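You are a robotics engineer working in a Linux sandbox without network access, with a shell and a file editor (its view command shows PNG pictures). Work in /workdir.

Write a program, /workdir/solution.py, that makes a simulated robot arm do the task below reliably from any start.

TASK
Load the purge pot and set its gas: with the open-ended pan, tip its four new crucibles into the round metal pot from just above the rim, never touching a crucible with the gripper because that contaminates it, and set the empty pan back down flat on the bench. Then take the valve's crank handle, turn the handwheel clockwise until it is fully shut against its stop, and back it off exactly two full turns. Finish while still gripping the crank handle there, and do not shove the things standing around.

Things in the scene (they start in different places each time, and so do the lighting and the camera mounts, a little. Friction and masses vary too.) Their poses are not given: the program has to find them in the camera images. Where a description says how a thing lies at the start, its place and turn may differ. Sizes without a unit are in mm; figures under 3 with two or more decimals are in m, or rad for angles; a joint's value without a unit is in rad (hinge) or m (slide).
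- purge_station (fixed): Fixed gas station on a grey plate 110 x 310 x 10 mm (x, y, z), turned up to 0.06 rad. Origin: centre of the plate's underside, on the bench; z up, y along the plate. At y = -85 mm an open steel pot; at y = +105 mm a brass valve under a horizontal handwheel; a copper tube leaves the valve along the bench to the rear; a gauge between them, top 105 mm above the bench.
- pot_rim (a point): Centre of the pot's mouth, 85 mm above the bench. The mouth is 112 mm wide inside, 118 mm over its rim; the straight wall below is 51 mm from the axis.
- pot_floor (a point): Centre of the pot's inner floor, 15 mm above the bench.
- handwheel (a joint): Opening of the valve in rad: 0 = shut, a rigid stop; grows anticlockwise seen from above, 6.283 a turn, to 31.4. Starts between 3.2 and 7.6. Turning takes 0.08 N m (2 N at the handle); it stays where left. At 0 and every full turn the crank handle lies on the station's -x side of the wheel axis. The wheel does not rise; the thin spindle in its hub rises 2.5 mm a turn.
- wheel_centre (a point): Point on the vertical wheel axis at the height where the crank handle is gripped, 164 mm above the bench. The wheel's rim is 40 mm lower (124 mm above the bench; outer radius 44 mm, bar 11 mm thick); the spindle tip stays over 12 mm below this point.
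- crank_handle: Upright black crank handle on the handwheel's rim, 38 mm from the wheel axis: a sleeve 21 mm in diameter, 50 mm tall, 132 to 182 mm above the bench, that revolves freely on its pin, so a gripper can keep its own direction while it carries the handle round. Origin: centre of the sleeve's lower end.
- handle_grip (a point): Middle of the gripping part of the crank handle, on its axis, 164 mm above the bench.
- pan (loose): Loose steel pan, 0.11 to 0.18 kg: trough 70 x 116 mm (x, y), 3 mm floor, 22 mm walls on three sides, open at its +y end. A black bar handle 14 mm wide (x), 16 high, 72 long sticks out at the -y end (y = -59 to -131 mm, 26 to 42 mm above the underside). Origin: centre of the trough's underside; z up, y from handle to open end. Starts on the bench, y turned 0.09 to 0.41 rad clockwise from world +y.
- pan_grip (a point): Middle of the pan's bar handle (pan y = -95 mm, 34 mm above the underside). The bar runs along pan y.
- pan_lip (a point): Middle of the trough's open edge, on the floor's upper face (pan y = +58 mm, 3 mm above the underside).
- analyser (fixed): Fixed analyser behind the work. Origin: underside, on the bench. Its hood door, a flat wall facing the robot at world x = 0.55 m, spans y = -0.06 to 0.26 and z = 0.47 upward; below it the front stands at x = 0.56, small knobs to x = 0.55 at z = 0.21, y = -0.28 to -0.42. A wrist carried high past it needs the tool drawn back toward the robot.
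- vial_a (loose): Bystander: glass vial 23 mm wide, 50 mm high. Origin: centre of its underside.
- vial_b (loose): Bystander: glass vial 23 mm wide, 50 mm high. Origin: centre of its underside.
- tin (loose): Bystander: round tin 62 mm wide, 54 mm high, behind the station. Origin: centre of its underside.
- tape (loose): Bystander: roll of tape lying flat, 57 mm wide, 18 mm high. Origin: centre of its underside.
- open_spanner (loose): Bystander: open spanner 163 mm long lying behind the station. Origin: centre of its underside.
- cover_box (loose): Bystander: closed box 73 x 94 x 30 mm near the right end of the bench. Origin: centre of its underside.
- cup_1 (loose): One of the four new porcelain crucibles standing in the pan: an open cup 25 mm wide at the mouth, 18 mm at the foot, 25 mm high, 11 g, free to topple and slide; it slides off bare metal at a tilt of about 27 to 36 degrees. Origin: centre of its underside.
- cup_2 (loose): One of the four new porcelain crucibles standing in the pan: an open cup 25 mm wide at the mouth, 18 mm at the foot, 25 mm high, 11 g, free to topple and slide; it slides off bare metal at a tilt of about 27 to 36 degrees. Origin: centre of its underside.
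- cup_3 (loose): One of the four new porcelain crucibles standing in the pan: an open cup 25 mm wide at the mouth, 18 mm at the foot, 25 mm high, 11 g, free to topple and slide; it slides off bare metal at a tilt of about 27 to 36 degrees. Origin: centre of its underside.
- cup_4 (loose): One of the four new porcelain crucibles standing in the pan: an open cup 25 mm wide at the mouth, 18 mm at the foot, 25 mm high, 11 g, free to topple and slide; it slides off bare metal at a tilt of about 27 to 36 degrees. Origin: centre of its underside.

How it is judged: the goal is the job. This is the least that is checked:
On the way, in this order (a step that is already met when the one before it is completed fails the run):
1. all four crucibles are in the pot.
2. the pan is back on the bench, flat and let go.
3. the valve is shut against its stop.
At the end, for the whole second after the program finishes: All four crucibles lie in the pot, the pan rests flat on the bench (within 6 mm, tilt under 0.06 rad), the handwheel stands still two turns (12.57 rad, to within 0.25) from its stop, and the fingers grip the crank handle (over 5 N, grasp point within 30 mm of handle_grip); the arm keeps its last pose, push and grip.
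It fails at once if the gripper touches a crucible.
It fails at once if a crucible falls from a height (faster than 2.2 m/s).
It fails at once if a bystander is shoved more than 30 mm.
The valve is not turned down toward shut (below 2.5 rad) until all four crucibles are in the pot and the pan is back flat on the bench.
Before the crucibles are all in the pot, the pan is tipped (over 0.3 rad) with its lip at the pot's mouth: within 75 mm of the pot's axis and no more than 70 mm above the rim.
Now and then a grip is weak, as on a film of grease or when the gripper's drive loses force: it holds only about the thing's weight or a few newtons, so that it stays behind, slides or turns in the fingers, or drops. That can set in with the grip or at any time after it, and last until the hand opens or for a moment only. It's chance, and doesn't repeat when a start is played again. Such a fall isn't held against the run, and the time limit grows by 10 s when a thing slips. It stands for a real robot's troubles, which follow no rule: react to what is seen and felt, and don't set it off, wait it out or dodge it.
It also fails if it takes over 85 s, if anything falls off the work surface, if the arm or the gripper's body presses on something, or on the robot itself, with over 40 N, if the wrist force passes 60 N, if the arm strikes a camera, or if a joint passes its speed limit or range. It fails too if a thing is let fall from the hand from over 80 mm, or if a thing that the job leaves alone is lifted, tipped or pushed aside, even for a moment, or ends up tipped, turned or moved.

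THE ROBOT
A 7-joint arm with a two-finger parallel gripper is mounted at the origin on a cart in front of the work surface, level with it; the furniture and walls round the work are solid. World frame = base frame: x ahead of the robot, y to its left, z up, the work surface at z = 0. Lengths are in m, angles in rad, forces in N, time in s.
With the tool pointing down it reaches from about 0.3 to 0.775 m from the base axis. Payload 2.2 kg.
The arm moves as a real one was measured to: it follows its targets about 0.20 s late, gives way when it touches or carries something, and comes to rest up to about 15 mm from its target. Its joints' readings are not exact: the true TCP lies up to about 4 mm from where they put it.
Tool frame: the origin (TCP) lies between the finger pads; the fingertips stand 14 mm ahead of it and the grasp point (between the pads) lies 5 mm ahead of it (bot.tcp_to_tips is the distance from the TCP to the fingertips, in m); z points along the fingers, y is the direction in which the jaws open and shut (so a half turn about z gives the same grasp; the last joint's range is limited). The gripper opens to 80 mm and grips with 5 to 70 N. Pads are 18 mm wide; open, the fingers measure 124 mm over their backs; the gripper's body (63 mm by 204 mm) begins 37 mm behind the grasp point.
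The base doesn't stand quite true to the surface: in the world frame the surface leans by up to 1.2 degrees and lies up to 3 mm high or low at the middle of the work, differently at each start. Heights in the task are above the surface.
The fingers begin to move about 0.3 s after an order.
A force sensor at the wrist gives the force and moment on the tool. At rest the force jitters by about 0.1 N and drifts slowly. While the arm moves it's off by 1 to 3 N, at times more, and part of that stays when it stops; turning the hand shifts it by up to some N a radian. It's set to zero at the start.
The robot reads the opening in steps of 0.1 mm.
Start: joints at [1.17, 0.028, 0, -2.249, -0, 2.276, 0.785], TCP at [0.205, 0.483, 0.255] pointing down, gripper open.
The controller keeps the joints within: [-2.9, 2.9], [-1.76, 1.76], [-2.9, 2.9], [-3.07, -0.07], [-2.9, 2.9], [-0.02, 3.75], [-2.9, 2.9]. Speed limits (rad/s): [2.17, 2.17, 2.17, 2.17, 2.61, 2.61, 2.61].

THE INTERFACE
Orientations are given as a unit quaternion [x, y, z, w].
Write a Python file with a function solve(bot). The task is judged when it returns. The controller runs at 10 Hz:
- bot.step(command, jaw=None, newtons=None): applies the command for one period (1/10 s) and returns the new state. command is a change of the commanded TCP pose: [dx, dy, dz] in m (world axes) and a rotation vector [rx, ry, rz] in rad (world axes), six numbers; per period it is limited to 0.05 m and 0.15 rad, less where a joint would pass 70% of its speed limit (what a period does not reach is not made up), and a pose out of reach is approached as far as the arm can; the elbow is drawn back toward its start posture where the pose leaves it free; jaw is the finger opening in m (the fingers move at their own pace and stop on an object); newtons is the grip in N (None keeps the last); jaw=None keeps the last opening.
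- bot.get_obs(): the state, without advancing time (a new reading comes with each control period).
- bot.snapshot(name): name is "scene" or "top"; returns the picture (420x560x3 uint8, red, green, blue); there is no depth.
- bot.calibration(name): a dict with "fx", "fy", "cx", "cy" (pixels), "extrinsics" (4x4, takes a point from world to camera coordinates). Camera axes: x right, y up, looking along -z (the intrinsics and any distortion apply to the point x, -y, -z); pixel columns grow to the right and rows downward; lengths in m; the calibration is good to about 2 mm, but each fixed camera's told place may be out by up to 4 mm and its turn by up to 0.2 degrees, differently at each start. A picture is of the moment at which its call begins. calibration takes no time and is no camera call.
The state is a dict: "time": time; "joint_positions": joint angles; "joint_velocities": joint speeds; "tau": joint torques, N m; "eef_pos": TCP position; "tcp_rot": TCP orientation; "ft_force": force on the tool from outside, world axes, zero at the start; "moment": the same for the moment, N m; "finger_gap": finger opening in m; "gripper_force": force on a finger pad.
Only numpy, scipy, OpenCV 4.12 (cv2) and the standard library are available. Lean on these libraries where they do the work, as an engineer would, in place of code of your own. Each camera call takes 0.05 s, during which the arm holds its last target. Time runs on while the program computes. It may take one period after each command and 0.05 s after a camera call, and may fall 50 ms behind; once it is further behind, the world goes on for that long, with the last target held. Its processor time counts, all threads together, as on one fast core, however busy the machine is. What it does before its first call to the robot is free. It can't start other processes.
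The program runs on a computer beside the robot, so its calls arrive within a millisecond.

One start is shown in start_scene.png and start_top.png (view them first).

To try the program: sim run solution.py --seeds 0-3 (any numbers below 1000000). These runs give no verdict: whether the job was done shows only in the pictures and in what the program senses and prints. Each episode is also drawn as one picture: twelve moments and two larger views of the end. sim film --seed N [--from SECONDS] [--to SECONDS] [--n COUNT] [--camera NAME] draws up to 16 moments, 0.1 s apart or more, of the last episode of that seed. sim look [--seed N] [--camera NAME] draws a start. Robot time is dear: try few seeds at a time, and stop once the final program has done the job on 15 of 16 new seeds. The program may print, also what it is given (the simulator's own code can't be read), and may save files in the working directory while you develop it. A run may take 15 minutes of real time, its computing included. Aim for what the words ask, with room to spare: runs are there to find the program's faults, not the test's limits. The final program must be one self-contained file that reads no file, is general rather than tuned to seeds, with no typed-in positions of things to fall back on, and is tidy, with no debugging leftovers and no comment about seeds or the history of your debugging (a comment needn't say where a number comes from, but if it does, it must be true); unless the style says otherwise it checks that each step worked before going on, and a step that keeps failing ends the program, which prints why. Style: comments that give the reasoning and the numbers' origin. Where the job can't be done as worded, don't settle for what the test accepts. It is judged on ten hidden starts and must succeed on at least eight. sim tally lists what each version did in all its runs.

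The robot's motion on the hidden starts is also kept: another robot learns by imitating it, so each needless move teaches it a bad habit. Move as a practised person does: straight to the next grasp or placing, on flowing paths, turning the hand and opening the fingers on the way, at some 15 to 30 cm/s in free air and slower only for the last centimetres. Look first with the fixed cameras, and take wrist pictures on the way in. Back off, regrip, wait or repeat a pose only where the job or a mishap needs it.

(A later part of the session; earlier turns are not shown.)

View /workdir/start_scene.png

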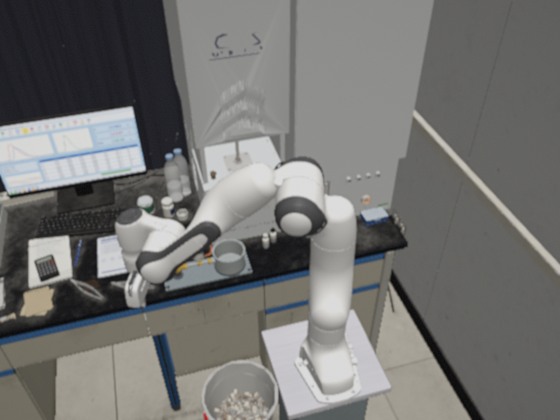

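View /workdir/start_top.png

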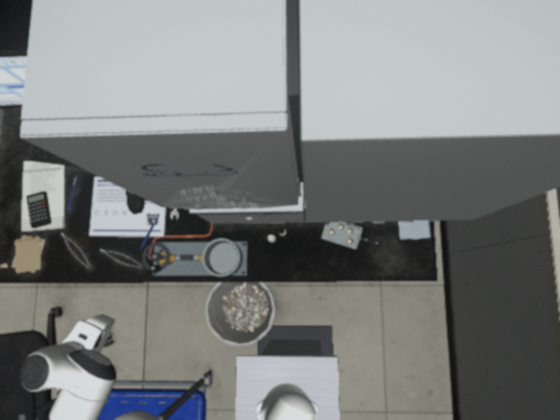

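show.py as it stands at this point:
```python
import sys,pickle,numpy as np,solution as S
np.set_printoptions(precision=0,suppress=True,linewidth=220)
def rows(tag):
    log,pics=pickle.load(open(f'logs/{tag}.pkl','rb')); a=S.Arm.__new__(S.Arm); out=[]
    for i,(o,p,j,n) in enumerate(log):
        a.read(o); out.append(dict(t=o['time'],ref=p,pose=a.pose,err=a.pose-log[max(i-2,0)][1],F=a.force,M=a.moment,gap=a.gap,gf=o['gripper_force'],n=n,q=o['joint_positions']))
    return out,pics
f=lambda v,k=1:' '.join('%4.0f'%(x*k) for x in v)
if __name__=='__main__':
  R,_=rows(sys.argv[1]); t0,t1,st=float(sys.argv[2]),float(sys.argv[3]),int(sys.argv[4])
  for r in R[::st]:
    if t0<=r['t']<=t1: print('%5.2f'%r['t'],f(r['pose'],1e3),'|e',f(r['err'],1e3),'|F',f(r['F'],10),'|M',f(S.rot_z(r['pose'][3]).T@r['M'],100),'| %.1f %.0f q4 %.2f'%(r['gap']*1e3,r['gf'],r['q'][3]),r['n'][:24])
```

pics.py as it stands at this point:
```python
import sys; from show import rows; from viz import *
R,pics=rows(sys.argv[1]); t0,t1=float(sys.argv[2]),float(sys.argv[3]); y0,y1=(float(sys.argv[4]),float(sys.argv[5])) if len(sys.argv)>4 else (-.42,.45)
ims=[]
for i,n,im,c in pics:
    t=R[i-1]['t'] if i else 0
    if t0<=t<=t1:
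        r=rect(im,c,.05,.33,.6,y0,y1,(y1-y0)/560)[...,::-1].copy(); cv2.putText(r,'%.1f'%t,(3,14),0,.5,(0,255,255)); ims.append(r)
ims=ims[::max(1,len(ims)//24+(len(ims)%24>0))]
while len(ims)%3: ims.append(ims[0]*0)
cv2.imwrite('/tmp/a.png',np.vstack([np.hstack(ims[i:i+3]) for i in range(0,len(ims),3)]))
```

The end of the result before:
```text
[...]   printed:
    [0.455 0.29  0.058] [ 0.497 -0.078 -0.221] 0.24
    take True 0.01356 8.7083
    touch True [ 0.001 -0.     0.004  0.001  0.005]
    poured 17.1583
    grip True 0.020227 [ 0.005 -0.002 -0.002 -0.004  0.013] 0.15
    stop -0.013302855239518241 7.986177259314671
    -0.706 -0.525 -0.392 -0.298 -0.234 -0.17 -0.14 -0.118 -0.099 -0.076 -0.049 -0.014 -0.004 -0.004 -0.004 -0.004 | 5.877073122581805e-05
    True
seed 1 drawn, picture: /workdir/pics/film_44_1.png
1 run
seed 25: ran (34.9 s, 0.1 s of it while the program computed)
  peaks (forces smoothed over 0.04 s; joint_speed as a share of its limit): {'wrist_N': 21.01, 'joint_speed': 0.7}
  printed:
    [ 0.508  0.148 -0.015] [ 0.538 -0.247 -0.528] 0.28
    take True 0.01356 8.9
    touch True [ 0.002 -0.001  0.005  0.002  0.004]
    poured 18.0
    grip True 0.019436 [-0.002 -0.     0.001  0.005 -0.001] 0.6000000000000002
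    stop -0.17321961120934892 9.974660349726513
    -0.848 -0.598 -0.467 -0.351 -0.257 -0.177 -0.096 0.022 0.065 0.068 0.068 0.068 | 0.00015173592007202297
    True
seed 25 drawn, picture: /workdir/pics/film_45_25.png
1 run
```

```bash
cd /workdir; python3 show.py 19 4 12 2; echo; python3 show.py 25 20 34 2; python3 pics.py 19 4 19.5 -.42 .22; cp /tmp/a.png /tmp/b.png;  python3 pics.py 14 4 19.5 -.42 .25
```

View /tmp/b.png

View /tmp/a.png

View /workdir/pics/film_45_25.png

```text
 4.18  525 -194  129 -1407  369 |e   -1   -8   -1   -3    2 |F    2    6   -6 |M   -2  -10   -3 | 0.5 0 q4 -2.33 move<approach<draw_out
 4.38  535 -229  117 -1455  403 |e   -3   -0   -0    6   -9 |F   -6    2    3 |M   -1    1   -1 | 0.5 0 q4 -2.25 move<approach<draw_out
 4.58  547 -262  108 -1504  448 |e   -1   10    2   14   -9 |F   -8   17   16 |M    5    3    1 | 0.5 0 q4 -2.16 move<approach<draw_out
 4.83  549 -294   89 -1549  482 |e   -7    7   -0    7   -6 |F  -70   35   38 |M  -72   70   40 | 0.5 3 q4 -2.09 move<approach<draw_out
 5.03  555 -311   69 -1563  492 |e   -3    1    2    7   -7 |F    5   -4  -14 |M    0   -4   -4 | 0.5 0 q4 -2.02 move<approach<draw_out
 5.23  564 -312   48 -1567  497 |e    6    1   -3    4   -3 |F  -11    1   -1 |M  -19   -0    5 | 0.5 0 q4 -1.97 move<approach<draw_out
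 5.48  562 -311   31 -1568  497 |e    4    2   -6    2   -3 |F    6    1    2 |M    9    7    2 | 0.5 0 q4 -1.95 settle<draw_out<take_pan
 5.68  562 -314   31 -1575  504 |e    4   -2   -3   -5    4 |F    1   -2   -2 |M    2    1    0 | 0.5 0 q4 -1.94 settle<draw_out<take_pan
 5.88  563 -315   33 -1582  510 |e    5   -2   -1  -11   10 |F   -3    3   -2 |M    1    1    1 | 0.5 0 q4 -1.94 settle<draw_out<take_pan
 6.13  564 -314   34 -1581  515 |e    6   -1    0  -11   15 |F    3    1   -7 |M    2    3    1 | 0.5 0 q4 -1.94 settle<draw_out<take_pan
 6.33  563 -315   34 -1567  512 |e    5   -2   -0    4   12 |F    0   -3    2 |M    2    1    1 | 0.5 0 q4 -1.95 move<draw_out<take_pan
 6.53  559 -314   32 -1551  506 |e    3   -2   -2   11    6 |F    1    8   18 |M   19    3   -1 | 0.5 1 q4 -1.96 move<draw_out<take_pan
 6.78  547 -316   30 -1486  501 |e    3   -4   -4    3    1 |F   13    5   18 |M   19    6   -1 | 0.5 1 q4 -1.99 move<draw_out<take_pan
 6.98  533 -314   29 -1398  499 |e    6   -4   -5  -18   -1 |F   21    2   12 |M   19    6    0 | 0.5 0 q4 -2.03 move<draw_out<take_pan
 7.18  514 -310   30 -1284  500 |e    4   -3   -4  -13   -0 |F   -1    6   -0 |M    4    0   -1 | 0.5 0 q4 -2.08 move<draw_out<take_pan
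 7.43  492 -303   32 -1145  500 |e   -3   -1   -2   13    0 |F   -3   -3    5 |M   -2   -0   -2 | 0.5 0 q4 -2.14 move<draw_out<take_pan
 7.63  482 -294   33 -1049  499 |e    1    0   -1   -5   -1 |F   11   -1   -5 |M    2   -1   -3 | 0.5 0 q4 -2.18 move<draw_out<take_pan
 7.83  471 -286   33 -942  498 |e    3    1   -1  -11   -2 |F    5  -10   -2 |M    2   -0    0 | 0.5 0 q4 -2.20 move<draw_out<take_pan
 8.08  458 -283   34 -863  500 |e   -1   -1   -0   -8   -0 |F   -2   -2   -1 |M   -4    1   -0 | 0.5 0 q4 -2.23 move<draw_out<take_pan
 8.28  457 -282   37 -844  501 |e   -1   -0    1    1    1 |F   -1   -0   -6 |M   -8    1   -1 | 0.5 0 q4 -2.23 move<draw_out<take_pan
 8.48  460 -281   51 -821  507 |e    2    0   -3   24    7 |F    8    4   -5 |M   -0    2    1 | 9.6 0 q4 -2.24 move<draw_out<take_pan
 8.73  461 -281   74 -824  508 |e    3    0    2   21    8 |F    3   -4    1 |M    3   -1   -1 | 9.9 0 q4 -2.26 move<approach<take_pan
 8.93  457 -277   77 -833  505 |e   -1    2    3   12    5 |F   -5   -5   -1 |M   -3   -1   -4 | 9.9 0 q4 -2.28 move<approach<take_pan
 9.13  456 -260   70 -828  501 |e   -9   -1    6   17    1 |F   -8    5    2 |M    3    6    3 | 25.8 0 q4 -2.30 move<approach<take_pan
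 9.38  459 -247   49 -834  484 |e   -8    5    5   11  -16 |F    9    4   -6 |M    1    3    2 | 48.5 0 q4 -2.30 move<approach<take_pan
 9.58  460 -245   37 -853  482 |e   -7    7    3   -8  -18 |F   -2    5   -7 |M   -4    5   -0 | 49.9 0 q4 -2.29 grip<take_pan
 9.78  464 -249   35 -852  489 |e   -3    3    1   -7  -11 |F    0    3    3 |M   -0    0   -1 | 43.8 0 q4 -2.27 grip<take_pan
10.03  466 -252   36 -850  495 |e   -1   -1    2   -5   -5 |F    6   -2   -9 |M   -5  -10  -12 | 19.4 3 q4 -2.27 grip<take_pan
10.23  467 -252   36 -847  498 |e   -0   -0    2   -2   -2 |F   -3   -4    3 |M   -6    7    0 | 13.4 70 q4 -2.27 grip<take_pan
10.43  467 -252   36 -848  499 |e   -0   -0    2   -3   -1 |F    2    2   -1 |M   -0   13    3 | 13.4 70 q4 -2.27 pour
10.68  460 -253   35 -851  512 |e    4   -2   -1   -6   12 |F   12    9   28 |M   61    5  -10 | 13.4 70 q4 -2.28 pour
10.88  443 -256   35 -854  515 |e   11   -4   -6   -7   16 |F   12   -1  -10 |M   -1   -0   -6 | 13.4 70 q4 -2.32 pour
11.08  422 -256   40 -853  508 |e    3   -4  -11   -6   -2 |F  -10   -2  -28 |M  -52    6    3 | 13.4 70 q4 -2.37 pour
11.33  417 -255   71 -848  543 |e    0   -2   -2   -1   -1 |F    4    8  -22 |M  -37   -0   -1 | 13.4 70 q4 -2.41 pour
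11.53  418 -253   96 -840  574 |e    2   -0    0    7   -7 |F    0    1  -18 |M  -35   -2   -3 | 13.4 70 q4 -2.42 pour
11.73  416 -245  112 -821  596 |e    1    1   -3    5   -9 |F    0    5  -26 |M  -36   -2   -4 | 13.4 70 q4 -2.44 pour
11.98  411 -223  121 -761  600 |e   -2    3   -1    9   -1 |F  -16   -2  -27 |M  -41    4    0 | 13.4 70 q4 -2.48 pour

20.15  436  -33  194 -1212  512 |e   -3   -5    1    4   -4 |F  -10   -8   16 |M   -2   -3   -5 | 55.0 0 q4 -2.74 move<set_valve
20.40  441   32  205 -1274  535 |e   -3   13    4    2   -0 |F    3   14   15 |M    6   12    8 | 55.0 0 q4 -2.74 move<set_valve
20.60  442   67  214 -1339  558 |e   -6    2    4   -5    3 |F   -9   -1   -1 |M   -3    3   -1 | 55.0 0 q4 -2.74 move<set_valve
20.80  450   99  224 -1381  577 |e   -4  -12    5   11    2 |F    3    0   -5 |M    4    5    1 | 55.0 0 q4 -2.75 move<set_valve
21.05  456  130  225 -1426  580 |e   -7  -27   -2   25  -11 |F   -5    5    4 |M   -3    6    1 | 55.0 0 q4 -2.74 move<set_valve
21.25  467  148  229 -1456  595 |e  -19  -51   -0   47   -4 |F  -11    9    1 |M   -2   -1   -3 | 55.0 0 q4 -2.72 move<set_valve
21.45  486  178  237 -1492  623 |e  -25  -51   10   49   23 |F    5    2   -2 |M    6    4    0 | 55.0 0 q4 -2.64 move<set_valve
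21.70  510  213  229 -1528  618 |e  -21  -36   13   37   18 |F    8   14    9 |M    7    9    4 | 55.0 0 q4 -2.53 move<set_valve
21.90  522  224  209 -1543  603 |e  -18  -29   13   27    3 |F   -8    5    8 |M    4    4   -0 | 55.0 0 q4 -2.47 move<set_valve
22.10  531  231  186 -1552  585 |e  -13  -22    4   18  -15 |F    0   10   -5 |M   -0    5   -2 | 55.0 0 q4 -2.42 move<set_valve
22.35  539  242  171 -1557  589 |e   -8  -11    2   14  -11 |F   -8    7   -4 |M    1   10    2 | 55.0 0 q4 -2.38 grip<close<set_valve
22.55  544  243  168 -1560  595 |e   -4  -10    2   10   -5 |F   -4    2    8 |M    3    6    2 | 55.0 0 q4 -2.37 grip<close<set_valve
22.75  545  249  168 -1562  597 |e   -3   -4    2    9   -3 |F    0   22    4 |M    4   46   30 | 39.3 1 q4 -2.36 grip<close<set_valve
23.00  545  252  167 -1566  598 |e   -2   -1    1    5   -2 |F  -79   -2   59 |M  -59   -8   -8 | 19.4 50 q4 -2.35 grip<close<set_valve
23.20  546  253  167 -1565  600 |e   -2    0    1    5    0 |F -100   -8   77 |M  -72  -10  -11 | 19.4 50 q4 -2.35 drive<wind_shut<set_valv
23.40  545  253  167 -1562  604 |e   -0    3   -0    9    4 |F  -60   30   45 |M  -45   66   38 | 19.4 50 q4 -2.36 drive<wind_shut<set_valv
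23.65  544  246  167 -1556  608 |e   -0    7   -1   15    8 |F  -86   60   46 |M  -93  121   71 | 19.4 50 q4 -2.38 drive<wind_shut<set_valv
23.85  538  235  167 -1553  610 |e   -2   15   -1   17   10 |F  -45   86   19 |M  -49  150   94 | 19.4 50 q4 -2.42 drive<wind_shut<set_valv
24.05  522  224  167 -1552  615 |e    6   15   -1   18   15 |F    0   83  -14 |M  -10  151   93 | 19.4 50 q4 -2.49 drive<wind_shut<set_valv
24.30  497  223  167 -1561  616 |e    7    8   -0   10   16 |F   22   20   -8 |M   45   69   31 | 19.4 50 q4 -2.56 drive<wind_shut<set_valv
24.50  484  229  167 -1569  615 |e   11   -0    2    2   15 |F   23  -12   -0 |M   40    1  -11 | 19.4 50 q4 -2.59 drive<wind_shut<set_valv
24.70  477  236  167 -1575  615 |e    9   -8    3   -5   15 |F  -19  -41   41 |M   24  -78  -61 | 19.4 50 q4 -2.60 drive<wind_shut<set_valv
24.95  474  241  166 -1580  615 |e    6  -13    3   -9   15 |F  -61  -63   79 |M   -9 -116  -82 | 19.4 50 q4 -2.60 drive<wind_shut<set_valv
25.15  470  247  166 -1577  614 |e    4  -14    2   -6   14 |F  -14  -32   36 |M   24  -61  -40 | 19.4 50 q4 -2.60 drive<wind_shut<set_valv
25.35  469  255  166 -1574  611 |e    1  -12    1   -3   11 |F  -55  -32   59 |M  -16  -64  -40 | 19.4 50 q4 -2.59 drive<wind_shut<set_valv
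25.60  469  260  166 -1573  605 |e   -2  -12    0   -3    5 |F -112  -62  105 |M  -61 -122  -78 | 19.4 50 q4 -2.58 drive<wind_shut<set_valv
25.80  469  260  166 -1576  604 |e   -5  -16   -1   -5    4 |F -146  -88  138 |M  -80 -166 -109 | 19.4 50 q4 -2.58 drive<wind_shut<set_valv
26.00  468  259  167 -1570  601 |e   -3  -23   -3    1    1 |F   53   29 -100 |M  -37   61   38 | 19.4 50 q4 -2.58 drive<back_off<set_valve
26.25  469  250  167 -1565  603 |e    5   -5   -5    6    3 |F   16   37  -39 |M  -13   77   34 | 19.4 50 q4 -2.59 drive<back_off<set_valve
26.45  474  239  166 -1562  614 |e    3    1    0    9   14 |F  -53   27   44 |M  -21   51   15 | 19.4 50 q4 -2.60 drive<back_off<set_valve
26.65  488  226  166 -1557  625 |e    7    6    1   14   25 |F   -9   58   17 |M   27  120   69 | 19.4 50 q4 -2.59 drive<back_off<set_valve
26.90  511  221  166 -1559  626 |e    6    4    2   12   26 |F  -24   52   40 |M   -9  106   70 | 19.4 50 q4 -2.53 drive<back_off<set_valve
27.10  524  224  166 -1560  625 |e   -2    3    2   11   25 |F  -41   19   41 |M  -27   42   33 | 19.4 50 q4 -2.49 drive<back_off<set_valve
27.30  534  232  167 -1564  613 |e   -6   -3    2    7   13 |F  -37   -0   17 |M  -46   -6   -1 | 19.4 50 q4 -2.44 drive<back_off<set_valve
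27.55  543  245  167 -1564  607 |e   -5   -7    2    6    7 |F  -37  -19   14 |M  -22  -30  -25 | 19.4 50 q4 -2.39 drive<back_off<set_valve
27.75  545  257  167 -1563  610 |e   -3  -14    2    8   10 |F   27  -31    0 |M   63  -48  -38 | 19.4 50 q4 -2.37 drive<back_off<set_valve
27.95  542  273  167 -1557  616 |e    5  -15    2   13   16 |F   41  -29   13 |M   72  -25  -24 | 19.4 50 q4 -2.35 drive<back_off<set_valve
28.20  525  292  166 -1551  621 |e    4   -8    3   20   21 |F   10  -16   16 |M   55  -18  -24 | 19.4 50 q4 -2.36 drive<back_off<set_valve
28.40  508  297  166 -1544  622 |e   11    0    3   27   22 |F   27   56   -9 |M   44  111   62 | 19.4 50 q4 -2.40 drive<back_off<set_valve
28.60  490  293  166 -1539  629 |e   12    7    3   31   29 |F   -2   60   26 |M   32  129   74 | 19.4 50 q4 -2.46 drive<back_off<set_valve
28.85  473  277  166 -1549  634 |e    8    9    4   22   34 |F  -53   62   53 |M   -9  115   75 | 19.4 50 q4 -2.54 drive<back_off<set_valve
29.05  469  261  166 -1573  629 |e    6   14    3   -2   29 |F -134   42  127 |M  -78   64   52 | 19.4 50 q4 -2.58 drive<back_off<set_valve
29.25  476  235  166 -1579  623 |e    4   10    2   -9   23 |F  142  126 -146 |M   54  251  179 | 19.4 50 q4 -2.60 drive<back_off<set_valve
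29.50  503  221  166 -1587  626 |e   11    6   -1  -16   26 |F  -21   59   46 |M   15   90   68 | 19.4 50 q4 -2.55 drive<back_off<set_valve
29.70  522  224  166 -1590  628 |e    0    3    3  -19   28 |F  -34   16   48 |M   -1   16   27 | 19.4 50 q4 -2.49 drive<back_off<set_valve
29.90  534  232  167 -1591  617 |e   -4   -3    2  -20   17 |F  -32   -3   27 |M  -24  -28   -5 | 19.4 50 q4 -2.44 drive<back_off<set_valve
30.15  542  245  167 -1576  609 |e   -4   -6    2   -5    9 |F  -17  -17   11 |M  -15  -39  -26 | 19.4 50 q4 -2.39 drive<back_off<set_valve
30.35  545  255  167 -1559  610 |e   -3  -14    2   12   10 |F    8  -29    9 |M   30  -45  -39 | 19.4 50 q4 -2.36 drive<back_off<set_valve
30.55  543  271  167 -1557  613 |e    2  -16    2   13   13 |F   17  -29   20 |M   50  -41  -34 | 19.4 50 q4 -2.35 drive<back_off<set_valve
30.80  528  290  166 -1551  618 |e    2  -10    3   20   18 |F    5  -21   22 |M   48  -38  -38 | 19.4 50 q4 -2.36 drive<back_off<set_valve
31.00  511  296  166 -1545  620 |e   10   -1    3   26   20 |F   39   37  -10 |M   46  103   56 | 19.4 50 q4 -2.39 drive<back_off<set_valve
31.20  493  294  166 -1541  626 |e   12    5    3   30   26 |F    3   50   17 |M   37  118   66 | 19.4 50 q4 -2.45 drive<back_off<set_valve
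31.45  477  283  166 -1542  632 |e    8    9    4   29   32 |F  -28   51   46 |M   13  113   68 | 19.4 50 q4 -2.52 drive<back_off<set_valve
31.65  471  274  166 -1556  628 |e    8   11    3   15   28 |F  -42   47   50 |M   -6   91   58 | 19.4 50 q4 -2.55 drive<back_off<set_valve
31.85  469  267  166 -1572  624 |e    5   10    2   -2   24 |F  -70   46   64 |M  -32   72   55 | 19.4 50 q4 -2.57 drive<back_off<set_valve
32.10  468  259  166 -1585  619 |e    4    7    1  -14   19 |F  -64   23   54 |M  -30   36   28 | 19.4 50 q4 -2.58 drive<back_off<set_valve
32.30  468  258  166 -1584  618 |e    4    4   -0  -13   18 |F  -53   16   53 |M  -30   16   12 | 19.4 50 q4 -2.58 drive<back_off<set_valve
32.50  468  258  166 -1583  618 |e    2    1   -1  -12   18 |F  -47   14   58 |M  -14   14   10 | 19.4 50 q4 -2.58 drive<back_off<set_valve
32.75  468  258  166 -1580  618 |e    1   -2   -2   -9   18 |F  -38   14   54 |M   -4   21   12 | 19.4 50 q4 -2.58 back_off<set_valve
32.95  468  257  166 -1578  618 |e    1   -2   -2   -7   18 |F  -35   16   52 |M   -5   24   14 | 19.4 50 q4 -2.58 back_off<set_valve
33.15  468  257  166 -1575  618 |e    1   -2   -2   -4   18 |F  -32   16   46 |M   -4   28   15 | 19.4 50 q4 -2.58 back_off<set_valve
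33.40  468  257  166 -1572  618 |e    1   -2   -2   -1   18 |F  -31   17   42 |M   -4   32   16 | 19.4 50 q4 -2.58 back_off<set_valve
33.60  468  257  166 -1570  618 |e    1   -2   -2    1   18 |F  -27   18   38 |M   -3   34   17 | 19.4 50 q4 -2.58 back_off<set_valve
```

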